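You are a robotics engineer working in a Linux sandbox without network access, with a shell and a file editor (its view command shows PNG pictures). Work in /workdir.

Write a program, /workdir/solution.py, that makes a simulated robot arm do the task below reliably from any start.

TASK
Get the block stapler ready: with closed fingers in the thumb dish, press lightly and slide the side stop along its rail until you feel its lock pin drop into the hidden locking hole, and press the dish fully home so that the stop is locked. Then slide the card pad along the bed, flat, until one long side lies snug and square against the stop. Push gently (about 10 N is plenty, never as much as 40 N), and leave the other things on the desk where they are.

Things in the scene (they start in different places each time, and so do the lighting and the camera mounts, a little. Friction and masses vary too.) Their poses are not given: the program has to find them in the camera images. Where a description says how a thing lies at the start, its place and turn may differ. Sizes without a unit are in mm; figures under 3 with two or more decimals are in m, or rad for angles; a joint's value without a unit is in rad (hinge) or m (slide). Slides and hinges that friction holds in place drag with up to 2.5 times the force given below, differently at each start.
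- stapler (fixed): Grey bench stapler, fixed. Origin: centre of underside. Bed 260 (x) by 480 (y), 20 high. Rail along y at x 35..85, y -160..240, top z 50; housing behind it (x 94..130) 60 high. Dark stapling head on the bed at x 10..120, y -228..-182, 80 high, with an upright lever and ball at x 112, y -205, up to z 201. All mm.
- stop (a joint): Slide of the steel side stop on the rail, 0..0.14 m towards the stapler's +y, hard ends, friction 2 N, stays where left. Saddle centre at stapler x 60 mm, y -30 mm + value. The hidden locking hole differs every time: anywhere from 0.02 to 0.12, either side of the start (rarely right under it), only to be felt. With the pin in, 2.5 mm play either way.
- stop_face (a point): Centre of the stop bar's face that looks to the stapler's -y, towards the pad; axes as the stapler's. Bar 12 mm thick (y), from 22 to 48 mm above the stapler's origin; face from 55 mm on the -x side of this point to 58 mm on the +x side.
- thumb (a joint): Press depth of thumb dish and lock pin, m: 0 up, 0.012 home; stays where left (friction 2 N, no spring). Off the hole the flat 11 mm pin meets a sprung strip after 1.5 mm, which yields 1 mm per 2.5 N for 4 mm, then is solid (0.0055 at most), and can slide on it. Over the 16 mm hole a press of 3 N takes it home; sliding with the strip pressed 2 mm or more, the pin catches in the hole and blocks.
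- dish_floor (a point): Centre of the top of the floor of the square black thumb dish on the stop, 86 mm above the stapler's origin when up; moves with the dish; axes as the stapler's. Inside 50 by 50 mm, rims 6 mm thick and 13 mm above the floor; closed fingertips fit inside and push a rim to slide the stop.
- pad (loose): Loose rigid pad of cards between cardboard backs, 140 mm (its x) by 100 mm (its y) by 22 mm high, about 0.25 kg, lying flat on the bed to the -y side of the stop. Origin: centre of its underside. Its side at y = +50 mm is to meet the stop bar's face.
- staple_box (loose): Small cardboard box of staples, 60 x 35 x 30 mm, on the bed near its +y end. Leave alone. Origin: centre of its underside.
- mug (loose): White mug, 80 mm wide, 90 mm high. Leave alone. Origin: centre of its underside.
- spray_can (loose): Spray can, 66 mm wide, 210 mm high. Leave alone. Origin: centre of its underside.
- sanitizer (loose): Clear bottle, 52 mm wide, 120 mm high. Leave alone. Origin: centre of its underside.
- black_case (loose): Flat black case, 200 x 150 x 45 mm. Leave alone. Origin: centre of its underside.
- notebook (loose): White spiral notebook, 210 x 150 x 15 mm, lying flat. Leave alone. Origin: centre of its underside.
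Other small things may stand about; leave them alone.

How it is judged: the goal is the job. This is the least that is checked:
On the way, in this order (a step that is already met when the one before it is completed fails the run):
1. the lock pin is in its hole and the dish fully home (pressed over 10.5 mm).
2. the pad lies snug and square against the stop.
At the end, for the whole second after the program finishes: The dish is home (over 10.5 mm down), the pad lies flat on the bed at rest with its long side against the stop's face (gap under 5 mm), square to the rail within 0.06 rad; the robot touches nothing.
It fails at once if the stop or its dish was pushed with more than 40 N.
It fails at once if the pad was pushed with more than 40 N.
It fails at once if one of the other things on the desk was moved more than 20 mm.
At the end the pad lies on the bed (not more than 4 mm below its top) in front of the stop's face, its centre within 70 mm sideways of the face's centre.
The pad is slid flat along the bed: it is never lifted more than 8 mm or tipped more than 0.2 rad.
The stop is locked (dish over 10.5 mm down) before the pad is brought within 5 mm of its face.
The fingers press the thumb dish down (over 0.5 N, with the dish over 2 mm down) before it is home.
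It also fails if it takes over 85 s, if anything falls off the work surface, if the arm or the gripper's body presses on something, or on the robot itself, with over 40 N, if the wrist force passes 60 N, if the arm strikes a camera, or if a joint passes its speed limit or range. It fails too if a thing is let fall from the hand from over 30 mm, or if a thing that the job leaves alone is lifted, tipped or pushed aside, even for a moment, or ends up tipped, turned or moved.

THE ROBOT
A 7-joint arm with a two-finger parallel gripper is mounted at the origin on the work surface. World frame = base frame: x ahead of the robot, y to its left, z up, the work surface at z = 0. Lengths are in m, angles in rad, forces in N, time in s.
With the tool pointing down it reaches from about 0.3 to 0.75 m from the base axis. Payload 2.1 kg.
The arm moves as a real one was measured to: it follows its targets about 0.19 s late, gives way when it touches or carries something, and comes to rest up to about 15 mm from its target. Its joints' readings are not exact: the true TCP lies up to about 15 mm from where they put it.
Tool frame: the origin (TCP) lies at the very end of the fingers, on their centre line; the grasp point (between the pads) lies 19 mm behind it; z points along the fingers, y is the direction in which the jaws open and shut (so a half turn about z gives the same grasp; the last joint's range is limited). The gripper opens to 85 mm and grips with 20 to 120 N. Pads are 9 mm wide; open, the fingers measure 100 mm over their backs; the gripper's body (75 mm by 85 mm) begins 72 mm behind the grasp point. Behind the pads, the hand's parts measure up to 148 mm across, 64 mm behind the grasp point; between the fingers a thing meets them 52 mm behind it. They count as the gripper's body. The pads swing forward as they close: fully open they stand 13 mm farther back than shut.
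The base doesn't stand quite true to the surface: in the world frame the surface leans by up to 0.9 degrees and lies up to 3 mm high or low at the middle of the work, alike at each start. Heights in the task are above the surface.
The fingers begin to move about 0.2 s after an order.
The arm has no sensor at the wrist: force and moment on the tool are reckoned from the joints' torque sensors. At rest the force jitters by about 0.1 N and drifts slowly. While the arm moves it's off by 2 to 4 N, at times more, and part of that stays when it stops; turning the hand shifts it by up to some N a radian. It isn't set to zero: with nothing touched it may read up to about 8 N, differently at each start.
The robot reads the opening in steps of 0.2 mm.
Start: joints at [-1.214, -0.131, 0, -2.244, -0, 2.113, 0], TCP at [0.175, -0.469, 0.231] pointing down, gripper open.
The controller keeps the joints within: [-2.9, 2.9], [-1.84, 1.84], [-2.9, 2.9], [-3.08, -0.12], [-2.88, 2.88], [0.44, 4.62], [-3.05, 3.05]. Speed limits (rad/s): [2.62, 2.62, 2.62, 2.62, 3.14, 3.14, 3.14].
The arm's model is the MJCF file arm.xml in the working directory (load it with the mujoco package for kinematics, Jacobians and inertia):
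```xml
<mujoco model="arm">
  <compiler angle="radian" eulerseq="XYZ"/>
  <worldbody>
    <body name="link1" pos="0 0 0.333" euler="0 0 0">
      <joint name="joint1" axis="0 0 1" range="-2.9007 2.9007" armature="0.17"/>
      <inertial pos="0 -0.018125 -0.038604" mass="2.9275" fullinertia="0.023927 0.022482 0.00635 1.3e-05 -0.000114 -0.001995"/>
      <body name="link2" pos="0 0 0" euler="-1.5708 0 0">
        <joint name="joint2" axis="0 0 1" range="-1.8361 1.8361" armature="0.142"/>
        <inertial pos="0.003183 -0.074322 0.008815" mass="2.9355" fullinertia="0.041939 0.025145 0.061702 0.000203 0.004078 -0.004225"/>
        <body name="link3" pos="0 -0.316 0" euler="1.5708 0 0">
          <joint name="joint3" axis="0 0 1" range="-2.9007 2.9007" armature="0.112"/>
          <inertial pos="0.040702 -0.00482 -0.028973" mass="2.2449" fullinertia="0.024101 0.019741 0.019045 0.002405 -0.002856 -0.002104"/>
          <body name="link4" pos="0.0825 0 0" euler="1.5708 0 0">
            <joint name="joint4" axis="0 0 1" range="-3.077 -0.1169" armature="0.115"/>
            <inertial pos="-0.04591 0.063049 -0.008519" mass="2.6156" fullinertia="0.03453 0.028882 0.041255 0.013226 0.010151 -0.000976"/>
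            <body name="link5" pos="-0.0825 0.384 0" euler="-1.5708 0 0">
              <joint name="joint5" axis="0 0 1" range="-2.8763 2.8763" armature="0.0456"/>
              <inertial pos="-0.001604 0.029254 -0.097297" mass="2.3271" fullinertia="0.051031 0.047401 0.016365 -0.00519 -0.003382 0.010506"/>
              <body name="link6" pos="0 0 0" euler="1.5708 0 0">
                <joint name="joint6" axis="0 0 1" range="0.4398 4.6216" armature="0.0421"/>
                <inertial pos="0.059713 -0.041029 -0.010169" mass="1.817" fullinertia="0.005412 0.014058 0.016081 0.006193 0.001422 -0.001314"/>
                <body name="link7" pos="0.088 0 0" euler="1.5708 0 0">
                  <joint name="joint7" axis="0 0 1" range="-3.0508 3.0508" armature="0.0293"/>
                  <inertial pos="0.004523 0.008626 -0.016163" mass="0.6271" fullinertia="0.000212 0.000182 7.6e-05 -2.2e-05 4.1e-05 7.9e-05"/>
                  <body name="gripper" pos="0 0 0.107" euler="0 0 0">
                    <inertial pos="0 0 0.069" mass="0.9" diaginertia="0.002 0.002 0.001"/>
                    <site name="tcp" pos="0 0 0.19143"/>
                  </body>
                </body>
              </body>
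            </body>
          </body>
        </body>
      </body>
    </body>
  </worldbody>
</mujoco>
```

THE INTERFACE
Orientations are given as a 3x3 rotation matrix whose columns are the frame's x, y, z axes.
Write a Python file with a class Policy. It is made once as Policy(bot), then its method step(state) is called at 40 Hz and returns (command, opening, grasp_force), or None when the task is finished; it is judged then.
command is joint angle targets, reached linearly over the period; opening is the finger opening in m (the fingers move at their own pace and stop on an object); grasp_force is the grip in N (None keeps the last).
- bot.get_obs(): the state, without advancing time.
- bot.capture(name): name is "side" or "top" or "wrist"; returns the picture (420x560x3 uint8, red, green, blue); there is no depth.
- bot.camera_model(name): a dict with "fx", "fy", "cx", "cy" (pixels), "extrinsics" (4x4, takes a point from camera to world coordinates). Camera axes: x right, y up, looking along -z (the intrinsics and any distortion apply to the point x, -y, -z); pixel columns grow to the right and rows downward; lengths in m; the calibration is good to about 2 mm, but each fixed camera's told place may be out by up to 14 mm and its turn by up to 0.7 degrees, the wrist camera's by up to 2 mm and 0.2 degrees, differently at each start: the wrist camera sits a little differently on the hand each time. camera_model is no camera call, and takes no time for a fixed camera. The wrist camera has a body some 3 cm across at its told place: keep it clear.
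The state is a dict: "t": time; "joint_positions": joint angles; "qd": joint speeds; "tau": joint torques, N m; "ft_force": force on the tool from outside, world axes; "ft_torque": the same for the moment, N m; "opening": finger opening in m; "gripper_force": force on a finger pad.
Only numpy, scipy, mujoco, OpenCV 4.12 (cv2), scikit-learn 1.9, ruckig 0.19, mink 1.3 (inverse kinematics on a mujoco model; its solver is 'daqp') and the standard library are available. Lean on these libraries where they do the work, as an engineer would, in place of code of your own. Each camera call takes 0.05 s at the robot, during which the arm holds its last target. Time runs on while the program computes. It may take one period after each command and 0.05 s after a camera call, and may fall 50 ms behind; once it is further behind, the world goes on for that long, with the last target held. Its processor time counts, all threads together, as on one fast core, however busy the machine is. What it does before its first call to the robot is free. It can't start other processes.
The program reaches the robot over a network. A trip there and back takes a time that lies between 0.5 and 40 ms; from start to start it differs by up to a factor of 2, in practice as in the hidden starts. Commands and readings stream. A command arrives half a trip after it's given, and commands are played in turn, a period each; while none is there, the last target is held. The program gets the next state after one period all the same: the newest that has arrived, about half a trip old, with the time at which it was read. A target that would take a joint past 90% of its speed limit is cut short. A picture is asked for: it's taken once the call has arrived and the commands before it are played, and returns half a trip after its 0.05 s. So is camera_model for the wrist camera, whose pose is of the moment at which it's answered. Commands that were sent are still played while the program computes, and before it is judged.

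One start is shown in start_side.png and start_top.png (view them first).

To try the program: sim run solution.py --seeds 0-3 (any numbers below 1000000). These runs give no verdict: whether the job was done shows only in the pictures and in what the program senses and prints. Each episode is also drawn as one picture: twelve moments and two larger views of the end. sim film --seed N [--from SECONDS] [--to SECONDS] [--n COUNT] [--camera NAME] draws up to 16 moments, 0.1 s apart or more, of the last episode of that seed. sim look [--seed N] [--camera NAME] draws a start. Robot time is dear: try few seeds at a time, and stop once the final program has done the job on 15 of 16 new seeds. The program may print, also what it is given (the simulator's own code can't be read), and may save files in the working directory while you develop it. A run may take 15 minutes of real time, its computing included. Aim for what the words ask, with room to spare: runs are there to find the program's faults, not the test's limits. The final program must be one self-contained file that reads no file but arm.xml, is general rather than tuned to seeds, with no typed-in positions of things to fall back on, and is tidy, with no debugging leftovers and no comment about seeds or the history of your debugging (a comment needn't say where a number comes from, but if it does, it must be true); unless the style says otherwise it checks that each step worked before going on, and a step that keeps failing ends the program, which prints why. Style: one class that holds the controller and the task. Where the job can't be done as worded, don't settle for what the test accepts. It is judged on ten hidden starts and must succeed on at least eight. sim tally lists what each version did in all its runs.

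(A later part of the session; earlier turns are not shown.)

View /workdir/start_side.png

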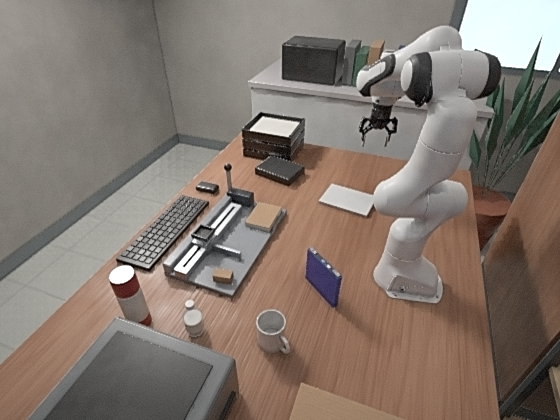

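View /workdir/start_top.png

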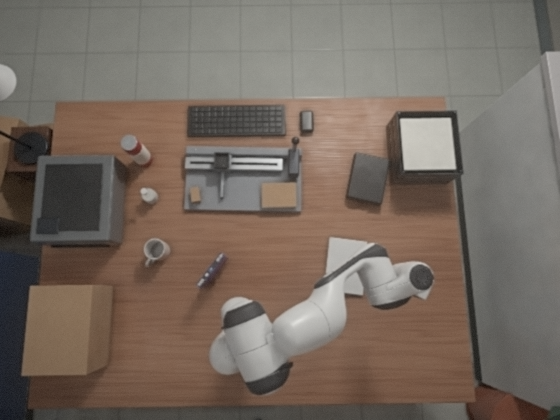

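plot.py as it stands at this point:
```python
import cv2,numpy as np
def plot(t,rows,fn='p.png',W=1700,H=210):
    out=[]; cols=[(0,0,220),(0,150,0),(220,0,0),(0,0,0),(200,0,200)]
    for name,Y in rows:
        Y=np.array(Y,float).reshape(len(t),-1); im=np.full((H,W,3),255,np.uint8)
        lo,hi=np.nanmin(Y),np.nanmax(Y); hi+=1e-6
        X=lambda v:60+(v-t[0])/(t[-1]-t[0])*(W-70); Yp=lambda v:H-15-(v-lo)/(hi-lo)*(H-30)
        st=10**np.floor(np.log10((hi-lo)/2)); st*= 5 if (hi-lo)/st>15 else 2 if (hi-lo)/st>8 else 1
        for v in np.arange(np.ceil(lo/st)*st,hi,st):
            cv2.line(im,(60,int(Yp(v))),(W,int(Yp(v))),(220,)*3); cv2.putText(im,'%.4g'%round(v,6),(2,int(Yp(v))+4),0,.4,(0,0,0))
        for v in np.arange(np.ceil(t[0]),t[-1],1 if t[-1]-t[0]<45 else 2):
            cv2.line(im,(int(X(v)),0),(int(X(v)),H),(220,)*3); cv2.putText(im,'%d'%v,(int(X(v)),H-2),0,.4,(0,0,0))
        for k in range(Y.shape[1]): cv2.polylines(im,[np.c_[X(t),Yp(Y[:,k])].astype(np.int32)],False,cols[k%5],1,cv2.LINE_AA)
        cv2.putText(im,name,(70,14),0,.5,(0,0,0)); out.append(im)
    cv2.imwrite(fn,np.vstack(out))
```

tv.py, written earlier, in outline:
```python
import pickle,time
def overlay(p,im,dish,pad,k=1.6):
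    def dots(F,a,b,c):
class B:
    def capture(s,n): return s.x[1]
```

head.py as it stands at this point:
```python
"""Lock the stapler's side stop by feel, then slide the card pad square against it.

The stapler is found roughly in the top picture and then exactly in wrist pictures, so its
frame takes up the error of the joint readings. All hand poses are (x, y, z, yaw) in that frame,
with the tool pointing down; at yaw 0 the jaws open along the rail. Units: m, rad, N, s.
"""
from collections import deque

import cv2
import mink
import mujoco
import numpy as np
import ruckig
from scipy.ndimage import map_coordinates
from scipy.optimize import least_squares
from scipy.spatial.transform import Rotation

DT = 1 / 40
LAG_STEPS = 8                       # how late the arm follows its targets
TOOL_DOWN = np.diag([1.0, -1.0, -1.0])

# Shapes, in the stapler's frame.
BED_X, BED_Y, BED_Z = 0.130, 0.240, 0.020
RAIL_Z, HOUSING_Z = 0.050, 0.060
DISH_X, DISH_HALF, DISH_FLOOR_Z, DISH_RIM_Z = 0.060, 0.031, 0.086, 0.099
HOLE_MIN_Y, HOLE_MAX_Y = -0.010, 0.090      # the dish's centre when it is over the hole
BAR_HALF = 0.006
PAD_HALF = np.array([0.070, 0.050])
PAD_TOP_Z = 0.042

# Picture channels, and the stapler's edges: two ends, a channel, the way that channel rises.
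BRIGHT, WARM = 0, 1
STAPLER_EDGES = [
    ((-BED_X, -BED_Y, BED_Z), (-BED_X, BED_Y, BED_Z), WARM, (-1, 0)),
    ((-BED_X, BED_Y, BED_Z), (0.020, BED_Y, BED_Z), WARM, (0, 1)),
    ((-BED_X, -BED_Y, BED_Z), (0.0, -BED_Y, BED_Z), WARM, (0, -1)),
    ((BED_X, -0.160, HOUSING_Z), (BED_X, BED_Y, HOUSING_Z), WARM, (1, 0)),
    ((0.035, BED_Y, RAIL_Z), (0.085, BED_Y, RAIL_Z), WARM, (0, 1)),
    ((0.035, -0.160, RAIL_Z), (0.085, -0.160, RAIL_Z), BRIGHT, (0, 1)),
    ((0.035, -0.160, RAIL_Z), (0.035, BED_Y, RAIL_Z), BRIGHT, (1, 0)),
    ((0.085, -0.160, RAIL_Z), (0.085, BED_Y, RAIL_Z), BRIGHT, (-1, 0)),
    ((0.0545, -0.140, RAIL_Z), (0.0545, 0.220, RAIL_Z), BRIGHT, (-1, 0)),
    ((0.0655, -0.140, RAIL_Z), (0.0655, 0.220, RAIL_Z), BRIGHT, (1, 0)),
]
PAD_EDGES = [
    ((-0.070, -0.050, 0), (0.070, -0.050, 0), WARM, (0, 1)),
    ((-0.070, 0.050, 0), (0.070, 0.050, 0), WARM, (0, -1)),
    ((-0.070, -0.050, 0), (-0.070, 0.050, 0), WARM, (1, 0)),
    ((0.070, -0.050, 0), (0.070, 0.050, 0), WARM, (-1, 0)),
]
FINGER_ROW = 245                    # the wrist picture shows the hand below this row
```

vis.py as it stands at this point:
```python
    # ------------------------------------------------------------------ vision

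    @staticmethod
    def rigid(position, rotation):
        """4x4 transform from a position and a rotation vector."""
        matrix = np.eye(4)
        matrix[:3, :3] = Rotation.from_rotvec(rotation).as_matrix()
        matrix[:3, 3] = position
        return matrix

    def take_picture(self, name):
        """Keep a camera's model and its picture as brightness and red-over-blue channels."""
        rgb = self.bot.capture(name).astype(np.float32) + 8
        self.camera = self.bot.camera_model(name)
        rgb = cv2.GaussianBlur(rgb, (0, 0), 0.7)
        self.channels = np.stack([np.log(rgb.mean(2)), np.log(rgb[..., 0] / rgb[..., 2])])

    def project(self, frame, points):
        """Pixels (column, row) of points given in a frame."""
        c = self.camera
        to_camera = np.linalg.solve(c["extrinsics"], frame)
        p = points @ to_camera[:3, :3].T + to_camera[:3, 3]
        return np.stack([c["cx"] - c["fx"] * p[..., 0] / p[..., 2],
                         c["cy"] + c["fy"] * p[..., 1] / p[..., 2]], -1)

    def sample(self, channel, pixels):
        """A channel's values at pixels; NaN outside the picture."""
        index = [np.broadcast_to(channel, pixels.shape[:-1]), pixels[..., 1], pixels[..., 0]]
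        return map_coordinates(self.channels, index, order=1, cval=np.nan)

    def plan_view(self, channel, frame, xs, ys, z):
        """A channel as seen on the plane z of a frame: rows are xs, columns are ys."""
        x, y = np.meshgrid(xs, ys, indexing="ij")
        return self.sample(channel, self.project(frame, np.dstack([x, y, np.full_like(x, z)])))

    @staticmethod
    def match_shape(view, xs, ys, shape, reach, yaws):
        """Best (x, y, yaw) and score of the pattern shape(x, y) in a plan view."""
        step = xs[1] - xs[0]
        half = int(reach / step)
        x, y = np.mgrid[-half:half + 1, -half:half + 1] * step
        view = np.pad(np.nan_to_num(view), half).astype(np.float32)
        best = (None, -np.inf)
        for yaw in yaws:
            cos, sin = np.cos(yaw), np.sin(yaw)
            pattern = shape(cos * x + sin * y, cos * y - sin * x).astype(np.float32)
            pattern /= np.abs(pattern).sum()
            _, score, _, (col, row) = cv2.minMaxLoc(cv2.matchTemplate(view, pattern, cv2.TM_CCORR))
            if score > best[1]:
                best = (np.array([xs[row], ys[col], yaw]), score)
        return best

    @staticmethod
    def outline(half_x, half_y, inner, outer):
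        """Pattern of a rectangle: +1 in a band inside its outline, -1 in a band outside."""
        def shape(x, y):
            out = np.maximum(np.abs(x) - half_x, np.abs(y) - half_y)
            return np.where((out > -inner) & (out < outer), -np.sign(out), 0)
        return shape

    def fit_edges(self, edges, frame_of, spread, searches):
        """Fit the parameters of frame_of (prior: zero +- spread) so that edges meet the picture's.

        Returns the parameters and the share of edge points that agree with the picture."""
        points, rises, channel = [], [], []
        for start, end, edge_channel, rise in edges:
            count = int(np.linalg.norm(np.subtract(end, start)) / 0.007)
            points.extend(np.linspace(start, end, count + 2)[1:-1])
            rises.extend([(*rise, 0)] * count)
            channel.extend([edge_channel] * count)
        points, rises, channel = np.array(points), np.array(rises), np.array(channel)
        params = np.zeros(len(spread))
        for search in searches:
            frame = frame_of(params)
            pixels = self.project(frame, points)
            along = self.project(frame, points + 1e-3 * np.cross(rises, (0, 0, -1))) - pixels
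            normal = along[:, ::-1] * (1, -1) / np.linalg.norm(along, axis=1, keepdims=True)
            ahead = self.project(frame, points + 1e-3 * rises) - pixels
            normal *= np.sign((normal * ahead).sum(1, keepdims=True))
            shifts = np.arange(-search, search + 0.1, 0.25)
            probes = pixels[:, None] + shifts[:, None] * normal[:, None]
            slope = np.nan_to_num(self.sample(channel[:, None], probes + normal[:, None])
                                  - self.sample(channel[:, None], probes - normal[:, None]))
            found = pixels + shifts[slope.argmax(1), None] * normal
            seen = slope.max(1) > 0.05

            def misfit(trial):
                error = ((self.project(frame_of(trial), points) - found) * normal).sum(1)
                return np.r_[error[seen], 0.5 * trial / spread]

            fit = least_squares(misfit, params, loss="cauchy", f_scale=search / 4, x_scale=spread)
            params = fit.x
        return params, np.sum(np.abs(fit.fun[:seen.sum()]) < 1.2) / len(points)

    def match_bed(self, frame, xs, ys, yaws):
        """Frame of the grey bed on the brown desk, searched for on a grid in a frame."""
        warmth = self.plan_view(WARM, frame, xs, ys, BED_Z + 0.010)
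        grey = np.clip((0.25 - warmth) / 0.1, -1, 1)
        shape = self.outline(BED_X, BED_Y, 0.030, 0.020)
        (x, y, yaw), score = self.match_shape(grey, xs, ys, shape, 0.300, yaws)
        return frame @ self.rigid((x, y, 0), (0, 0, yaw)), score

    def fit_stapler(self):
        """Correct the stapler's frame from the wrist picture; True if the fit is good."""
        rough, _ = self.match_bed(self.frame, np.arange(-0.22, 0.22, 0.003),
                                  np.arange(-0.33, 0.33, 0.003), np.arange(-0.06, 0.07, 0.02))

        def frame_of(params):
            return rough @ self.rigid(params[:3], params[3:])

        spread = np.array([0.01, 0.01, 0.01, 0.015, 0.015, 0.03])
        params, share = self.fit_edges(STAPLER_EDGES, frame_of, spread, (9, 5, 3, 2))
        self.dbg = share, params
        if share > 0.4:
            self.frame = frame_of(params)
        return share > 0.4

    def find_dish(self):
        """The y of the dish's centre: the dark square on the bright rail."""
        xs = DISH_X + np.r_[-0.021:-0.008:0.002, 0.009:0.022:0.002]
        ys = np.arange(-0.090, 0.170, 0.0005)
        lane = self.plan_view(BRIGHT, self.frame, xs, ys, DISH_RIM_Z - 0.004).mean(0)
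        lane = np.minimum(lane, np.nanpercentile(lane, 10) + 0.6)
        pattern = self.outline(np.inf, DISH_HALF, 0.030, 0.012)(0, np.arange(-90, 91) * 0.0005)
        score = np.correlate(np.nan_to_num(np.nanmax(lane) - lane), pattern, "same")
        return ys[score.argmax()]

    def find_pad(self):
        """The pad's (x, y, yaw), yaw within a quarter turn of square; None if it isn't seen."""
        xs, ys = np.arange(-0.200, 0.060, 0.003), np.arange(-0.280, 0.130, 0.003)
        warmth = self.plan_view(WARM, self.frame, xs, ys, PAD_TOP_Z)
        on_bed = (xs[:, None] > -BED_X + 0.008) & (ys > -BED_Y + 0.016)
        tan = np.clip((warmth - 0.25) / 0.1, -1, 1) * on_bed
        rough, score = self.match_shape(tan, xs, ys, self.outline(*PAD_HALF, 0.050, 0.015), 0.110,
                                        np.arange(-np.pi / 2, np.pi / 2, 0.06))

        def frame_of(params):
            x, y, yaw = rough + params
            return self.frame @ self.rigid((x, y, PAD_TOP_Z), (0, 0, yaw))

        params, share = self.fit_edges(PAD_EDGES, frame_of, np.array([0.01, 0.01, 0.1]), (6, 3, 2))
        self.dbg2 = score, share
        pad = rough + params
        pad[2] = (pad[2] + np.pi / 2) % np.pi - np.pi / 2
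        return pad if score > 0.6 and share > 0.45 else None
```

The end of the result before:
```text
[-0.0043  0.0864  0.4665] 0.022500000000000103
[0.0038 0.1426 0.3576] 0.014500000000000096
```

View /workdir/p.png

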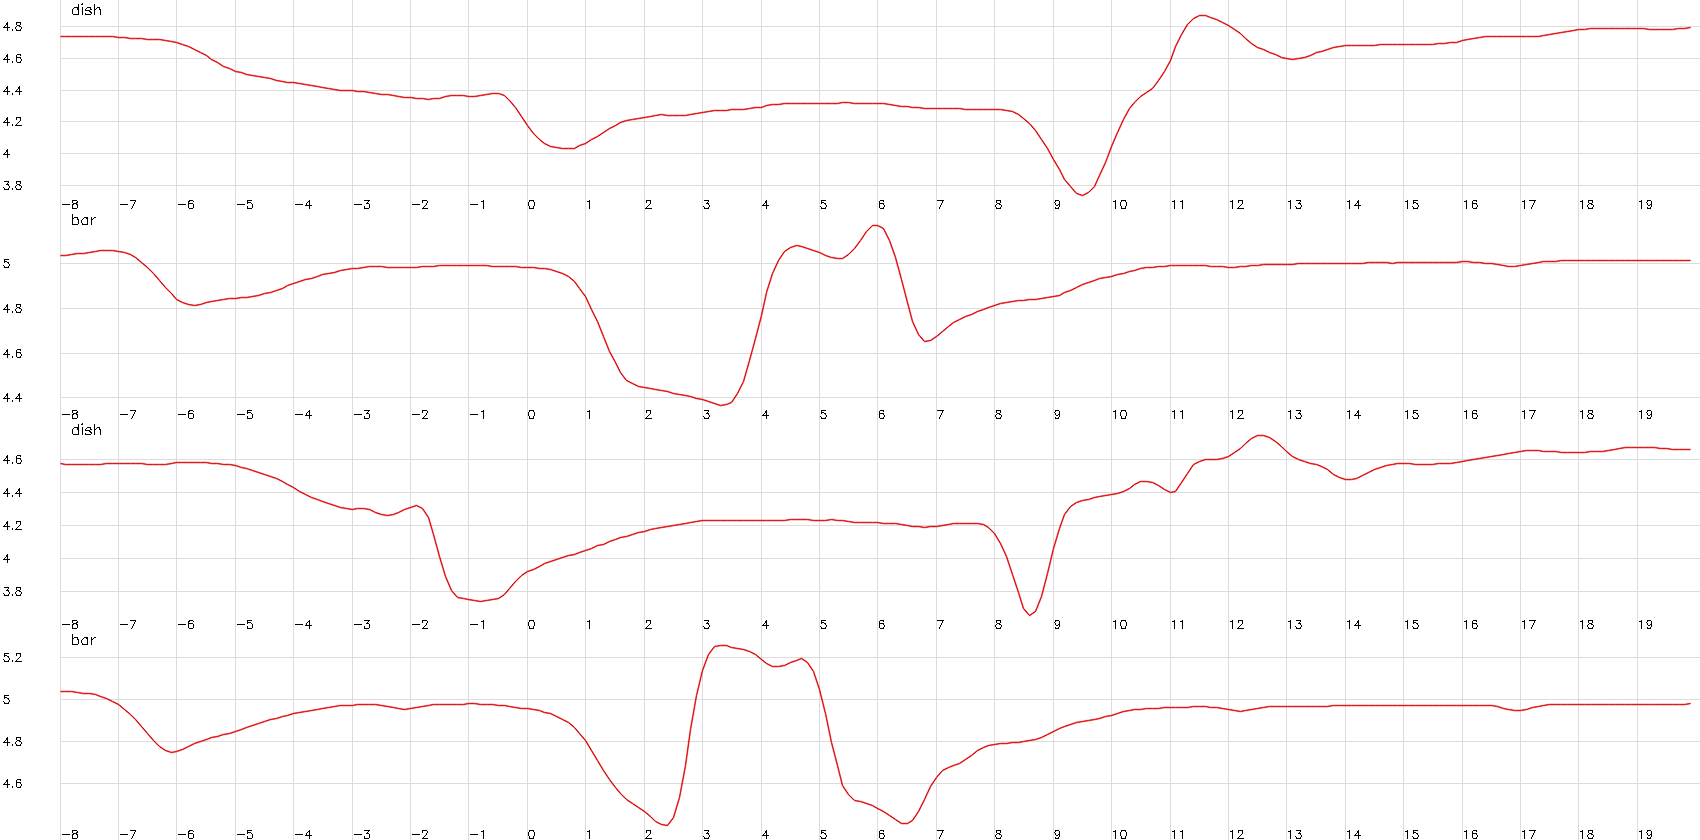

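```bash
cd /workdir; python - <<'E'
h=open('head.py').read()
h=h.replace("FINGER_ROW = 245                    # the wrist picture shows the hand below this row\n","""STOP_EDGES = [                      # about the dish's centre line: inner rims, then the bar
    ((0.037, -0.025, DISH_RIM_Z), (0.083, -0.025, DISH_RIM_Z), BRIGHT, (0, -1)),
    ((0.037, 0.025, DISH_RIM_Z), (0.083, 0.025, DISH_RIM_Z), BRIGHT, (0, 1)),
    ((-0.078, -BAR_HALF, 0.048), (0.020, -BAR_HALF, 0.048), BRIGHT, (0, 1)),
    ((-0.078, BAR_HALF, 0.048), (0.020, BAR_HALF, 0.048), BRIGHT, (0, -1)),
]
""")
open('head.py','w').write(h)
v=open('vis.py').read()
a=v.index('    def find_dish'); b=v.index('    def find_pad')
v=v[:a]+'''    def find_stop(self):
        """The y of the stop's centre, first from its black dish; None if it isn't seen."""
        xs, ys = DISH_X + np.arange(-0.028, 0.029, 0.002), np.arange(-0.080, 0.160, 0.001)
        lane = self.plan_view(BRIGHT, self.frame, xs, ys, DISH_RIM_Z - 0.004)
        rough = ys[uniform_filter1d(np.nan_to_num(lane, nan=5.0).mean(0), 60).argmin()]

        def frame_of(params):
            return self.frame @ self.rigid((0, rough + params[0], 0), (0, 0, 0))

        params, share = self.fit_edges(STOP_EDGES, frame_of, np.array([0.01]), (7, 4, 2))
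        self.dbg3 = rough, share
        return rough + params[0] if share > 0.25 else None

'''+v[b:]
v=v.replace("(0.25 - warmth)","(0.18 - warmth)").replace("(warmth - 0.25)","(warmth - 0.22)")
open('vis.py','w').write(v)
open('head.py','w').write(h.replace("import map_coordinates","import map_coordinates, uniform_filter1d"))
E
sed -i 's/find_dish/find_stop/; s/p.dbg2,/p.dbg2,p.dbg3,/' tv.py; python tv.py | head -6
cat > ctl.py <<'E'


class Policy:
    """The task runs as a generator that yields once per control period."""

    def __init__(self, bot):
        self.bot = bot
        model = mujoco.MjModel.from_xml_path("arm.xml")
        self.measured = mink.Configuration(model)
        self.commanded = mink.Configuration(model)
        self.reach = mink.FrameTask("tcp", "site", position_cost=1.0, orientation_cost=0.5)
        self.posture = mink.PostureTask(model, cost=[0, 0, 0.02, 0, 0, 0, 0])
        self.posture.set_target(np.zeros(model.nq))
        self.limits = [mink.ConfigurationLimit(model),
                       mink.VelocityLimit(model, {f"joint{i}": 2.0 for i in range(1, 8)})]
        self.frame = np.eye(4)          # the stapler, in the world of the joint readings
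        self.goal = None                # where the hand should be
        self.past_goals = deque(maxlen=LAG_STEPS)
        self.trim = np.zeros(6)         # added to the goal against sag and joint friction
        self.trimmed = np.ones(6)       # the axes on which the trim is adjusted
        self.press = None               # downward force to hold in place of the goal's height
        self.forces = deque(maxlen=4)
        self.force_zero = np.zeros(3)
        self.opening = 0.0
        self.task = self.run()

    # ------------------------------------------------------------------ controller

    def step(self, state):
        self.state = state
        self.measured.update(np.array(state["joint_positions"]))
        self.forces.append(np.array(state["ft_force"]))
        if self.goal is None:
            self.commanded.update(self.measured.q)
            self.goal = self.pose()
        try:
            next(self.task)
        except StopIteration:
            return None
        except RuntimeError as error:
            print("Giving up:", error)
            return None
        return self.servo(), self.opening, GRIP_FORCE

    def servo(self):
        """Joint targets for the goal, trimmed until the hand is where it was told to be."""
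        self.past_goals.append(self.goal.copy())
        due, hand = self.past_goals[0], self.hand()
        turn = self.tool_rotation(due[3]) @ hand[:3, :3].T
        error = np.r_[due[:3] - hand[:3, 3], Rotation.from_matrix(turn).as_rotvec()]
        speed = np.linalg.norm((self.goal - due) * (1, 1, 1, 0.1)) / (LAG_STEPS * DT)
        if speed < 0.08:
            self.trim += TRIM_RATE * DT * error * self.trimmed
            self.trim = np.clip(self.trim, -TRIM_LIMIT, TRIM_LIMIT)
        if self.press is not None:
            self.goal[2] += DT * np.clip(PRESS_GAIN * (self.force()[2] - self.press), -0.02, 0.02)
        target = self.rigid(self.goal[:3] + self.trim[:3], self.trim[3:])
        target[:3, :3] = target[:3, :3] @ self.tool_rotation(self.goal[3])
        self.reach.set_target(mink.SE3.from_matrix(self.frame @ target))
        velocity = mink.solve_ik(self.commanded, [self.reach, self.posture], DT, "daqp",
                                 damping=1e-5, limits=self.limits)
        self.commanded.integrate_inplace(velocity, DT)
        return self.commanded.q

    @staticmethod
    def tool_rotation(yaw):
        return Rotation.from_rotvec((0, 0, yaw)).as_matrix() @ TOOL_DOWN

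    def hand(self):
        """The measured tool frame in the stapler's frame."""
        tool = self.measured.get_transform_frame_to_world("tcp", "site").as_matrix()
        return np.linalg.solve(self.frame, tool)

    def pose(self):
        hand = self.hand()
        return np.r_[hand[:3, 3], np.arctan2(hand[1, 0], hand[0, 0])]

    def force(self):
        """Force on the tool since it was zeroed, in the stapler's axes."""
        return (np.mean(self.forces, 0) - self.force_zero) @ self.frame[:3, :3]

    def zero_force(self):
        self.force_zero = np.mean(self.forces, 0)

    def rebase_goal(self, old_frame):
        """Keep the hand where it is after the stapler's frame has been changed."""
        change = np.linalg.solve(self.frame, old_frame)
        self.goal = np.r_[change[:3, :3] @ self.goal[:3] + change[:3, 3],
                          self.goal[3] + np.arctan2(change[1, 0], change[0, 0])]
        self.past_goals.clear()

    def wait(self, seconds):
        for _ in range(round(seconds / DT)):
            yield

    def settle(self, tolerance=0.002, timeout=1.2):
        """Wait until the hand is at rest near its goal."""
        for _ in range(round(timeout / DT)):
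            yield
            if (np.abs(self.state["qd"]).max() < 0.025
                    and np.linalg.norm(self.pose()[:3] - self.goal[:3]) < tolerance):
                return

    def move(self, x=None, y=None, z=None, yaw=None, speed=0.35, turn_speed=1.6, until=None):
        """Move the goal in a straight line; True if until() cut the move short."""
        axes = [i for i, value in enumerate((x, y, z, yaw)) if value is not None]
        plan, point = ruckig.InputParameter(len(axes)), ruckig.OutputParameter(len(axes))
        plan.current_position = self.goal[axes]
        plan.target_position = [(x, y, z, yaw)[i] for i in axes]
        plan.max_velocity = np.array([speed, speed, speed, turn_speed])[axes]
        plan.max_acceleration = np.array([0.9, 0.9, 0.9, 4.0])[axes]
        plan.max_jerk = np.array([6.0, 6.0, 6.0, 25.0])[axes]
        plan.synchronization = ruckig.Synchronization.Phase
        planner, result = ruckig.Ruckig(len(axes), DT), ruckig.Result.Working
        while result == ruckig.Result.Working:
            result = planner.update(plan, point)
            point.pass_to_input(plan)
            self.goal[axes] = point.new_position
            yield
            if until is not None and until():
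                return True
        return False

E
cat > const.py <<'E'

# Control.
GRIP_FORCE = 60.0
TRIM_RATE = 2.5
TRIM_LIMIT = np.array([0.025, 0.025, 0.025, 0.12, 0.12, 0.12])
PRESS_GAIN = 0.0018                 # m/s per N of force error
E
cat > dev.py <<'E'

import pickle, os, time
_Base = Policy
class Policy(_Base):
    def __init__(s, bot):
        s.log=[]; s.shots=[]; s.marks=[]; super().__init__(bot)
    def note(s,*a):
        print('%.1f'%s.state['t'],*[np.round(x,4) if isinstance(x,(np.ndarray,float)) else x for x in a])
    def take_picture(s,name):
        cap=s.bot.capture; real=s.bot
        class Bt:
            def capture(b,n): b.im=real.capture(n); return b.im
            def camera_model(b,n): return real.camera_model(n)
        s.bot=Bt(); super().take_picture(name); s.shots.append((name,s.bot.im,s.camera,s.frame.copy(),s.state['t'])); s.bot=real
    def step(s,st):
        try: r=super().step(st)
        except Exception:
            import traceback; print(traceback.format_exc()); r=None
        h=s.hand()
        s.log.append(dict(t=st['t'],goal=s.goal.copy(),pose=s.pose(),F=s.force(),M=np.array(st['ft_torque']),trim=s.trim.copy(),tilt=h[:2,2].copy(),op=st['opening'],gf=st['gripper_force']))
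        if r is None or (st['t']>83 and len(s.log)%20==0):
            if not hasattr(s,'fn'):
                s.fn='d/r%d.pk'%(time.time()*1000%1e10); print(s.fn)
            pickle.dump((s.log,s.shots),open(s.fn,'wb'))
        return r
E
cat > exp.py <<'E'
    def look(self,y=0.0):
        yield from self.move(0.035,y,0.30,0.0)
        yield from self.settle(0.005)
        self.take_picture('wrist'); old=self.frame
        ok=self.fit_stapler(); self.rebase_goal(old)
        self.stop=self.find_stop(); self.pad=self.find_pad()
        self.note('look',ok,self.dbg[0],self.frame[:3,3],self.frame[:2,2],'stop',self.stop,np.array(self.dbg3),'pad',self.pad,np.array(self.dbg2))
    def touch(self,z,F):
        self.zero_force(); self.trimmed[2]=0
        yield from self.move(z=z,speed=0.02,until=lambda:self.force()[2]>3)
        self.note('touch',self.pose())
        self.press=F
        yield from self.wait(1.5)
        self.note('pressed',self.pose(),self.force())
    def release(self,z):
        self.press=None
        yield from self.move(*self.pose()[:2],z,speed=0.1)
        self.trimmed[:]=1
    def run(self):
        self.take_picture('top')
        self.frame,sc=self.match_bed(np.eye(4),np.arange(.15,.9,.005),np.arange(-.6,.6,.005),np.arange(-.7,.7,.035))
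        self.rebase_goal(np.eye(4))
        yield from self.move(z=0.30)
        yield from self.look()
        yield from self.move(DISH_X,self.stop,0.11)
        yield from self.settle()
        self.take_picture('wrist')
        yield from self.move(z=0.090,speed=0.04)
        yield from self.settle(); self.zero_force()
        self.trimmed[1]=0
        yield from self.move(y=self.stop+0.032,speed=0.015)
        yield from self.wait(0.4)
        self.note('rim',self.pose(),self.force())
        self.take_picture('wrist')
        y=self.pose()[1]
        yield from self.move(y=y-0.003,speed=0.03)
        yield from self.wait(0.4)
        yield from self.touch(0.06,11)
        z0=self.pose()[2]
        stop=lambda: abs(self.force()[1])>17 or self.pose()[2]<z0-0.004
        hit=yield from self.move(y=0.115,speed=0.02,until=stop)
        self.note('hit',hit,self.pose(),self.force())
        if not hit:
            hit=yield from self.move(y=-0.015,speed=0.02,until=stop)
            self.note('hit',hit,self.pose(),self.force())
        yield from self.move(y=self.pose()[1],speed=0.05)
        self.press=15
        yield from self.wait(1.5)
        self.note('home',self.pose(),self.force()); self.take_picture('wrist')
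        yield from self.release(0.13)
        yield from self.look()
        self.opening=0.085
        x,y,a=self.pad
        yaw=a-np.pi/2 if a>0 else a+np.pi/2
        turn=-a
        yield from self.move(x,y,0.13,yaw)
        yield from self.move(z=0.037)
        yield from self.settle()
        yield from self.touch(0.0,14); self.take_picture('wrist')
        yield from self.move(x=-0.06,y=-0.115,speed=0.03)
        yield from self.wait(0.5)
        yield from self.move(yaw=yaw+turn,turn_speed=0.5)
        yield from self.wait(0.5); self.take_picture('wrist')
        yield from self.release(0.13)
        yield from self.look()

E
cat > pl.py <<'E'
import pickle,sys,glob,os,numpy as np
from plot import plot
from tv import *
fn=sys.argv[1] if len(sys.argv)>1 and sys.argv[1]!='-' else max(glob.glob('d/r*.pk'),key=os.path.getmtime)
l,s=pickle.load(open(fn,'rb'))
if len(sys.argv)>2: l=[x for x in l if float(sys.argv[2])<x['t']<float(sys.argv[3])]
g=lambda k:np.array([x[k] for x in l])
G,Pp=g('goal')*1e3,g('pose')*1e3
plot(g('t'),[('F',g('F')),('z goal,pose',np.c_[G[:,2],Pp[:,2]].clip(0,110)),('y goal, pose, x goal, pose',np.c_[G[:,1],Pp[:,1],G[:,0],Pp[:,0]].clip(-230,200)),('goal+trim-pose',(G[:,:3]+g('trim')[:,:3]*1e3-Pp[:,:3]).clip(-30,30)),('M',g('M')),('tilt, yaw err',np.c_[g('tilt'),((G-Pp)[:,3]/1e3).clip(-.05,.05)])])
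w=[x[1][:,:,::-1] for x in s[1:]][-12:]
while len(w)%3: w.append(w[0]*0)
cv2.imwrite('m.png',np.vstack([np.hstack(w[i:i+3]) for i in range(0,len(w),3)]))
E
cat head.py const.py ctl.py exp.py vis.py dev.py > e1.py; sim run e1.py --seeds 5; python pl.py
```

View /workdir/p.png

View /workdir/m.png

```text
[[ 0.9945  0.1048  0.      0.485 ]
 [-0.1048  0.9945  0.     -0.07  ]
 [ 0.      0.      1.      0.    ]
 [ 0.      0.      0.      1.    ]] 0.7864402532577515 0.04368138313293457
True (np.float64(0.6751269035532995), array([-0.008 , -0.001 ,  0.0045, -0.0183,  0.0168, -0.0002])) [ 0.4873 -0.0775  0.0045] 0.025561587762390172 [-0.0511 -0.1078  1.512 ] (0.8145803809165955, np.float64(0.5)) (np.float64(0.02300000000000009), np.float64(0.975)) 0.0862278938293457 warm pct [0.0088 0.0183 0.1044 0.4204 0.5053]
True (np.float64(0.5279187817258884), array([-0.0098, -0.001 , -0.0038, -0.0185, -0.0125,  0.0021])) [ 0.492  -0.0719 -0.0038] 0.018340285421689303 None (0.228995680809021, np.float64(0.25)) (np.float64(0.014000000000000082), np.float64(0.85)) 0.09645700454711914 warm pct [0.0079 0.016  0.0515 0.3549 0.4824]
seed 5: ran (38.17 s, 0.34 s of it while the program computed)
  peaks (forces smoothed over 0.04 s; joint_speed as a share of its limit): {'wrist_N': 21.86, 'joint_speed': 0.43}
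  printed:
    3.1 look True 0.8223 [ 0.4859 -0.0783  0.0029] [0.0463 0.0178] stop 0.0263 [0.024 1.   ] pad [-0.0564 -0.1076  1.5178] [0.9012 0.6324]
    10.2 rim [ 0.0606  0.0488  0.0891 -0.0197] [ 0.5268 -2.7238  1.2441]
    12.7 touch [ 0.0598  0.0432  0.0828 -0.0165]
    14.2 pressed [ 0.0597  0.0433  0.0828 -0.0196] [-2.1117  0.7237  9.5847]
    17.1 hit True [ 0.0601  0.0538  0.0829 -0.0218] [ -1.8433 -17.0365  11.3116]
    19.7 home [ 0.0601  0.0524  0.0828 -0.0104] [-2.7468 -0.5839 13.8301]
    22.6 look True 0.8376 [ 0.4854 -0.0788  0.0036] [0.0305 0.0177] stop 0.0305 [0.028 0.8  ] pad [-0.0545 -0.1093  1.4838] [0.8986 0.5147]
    26.7 touch [-0.0571 -0.1087  0.0293 -0.0875]
    28.2 pressed [-0.0528 -0.1097  0.0292 -0.0873] [-4.9763  1.9107 14.5828]
    36.7 look True 0.835 [ 0.4859 -0.0776  0.0034] [0.0352 0.017 ] stop 0.0298 [0.028 0.95 ] pad [-0.0366 -0.15    1.2739] [0.8146 0.8088]
    d/r9214110220.pk
seed 5 drawn, picture: /workdir/pics/film_2_5.png
1 run
```

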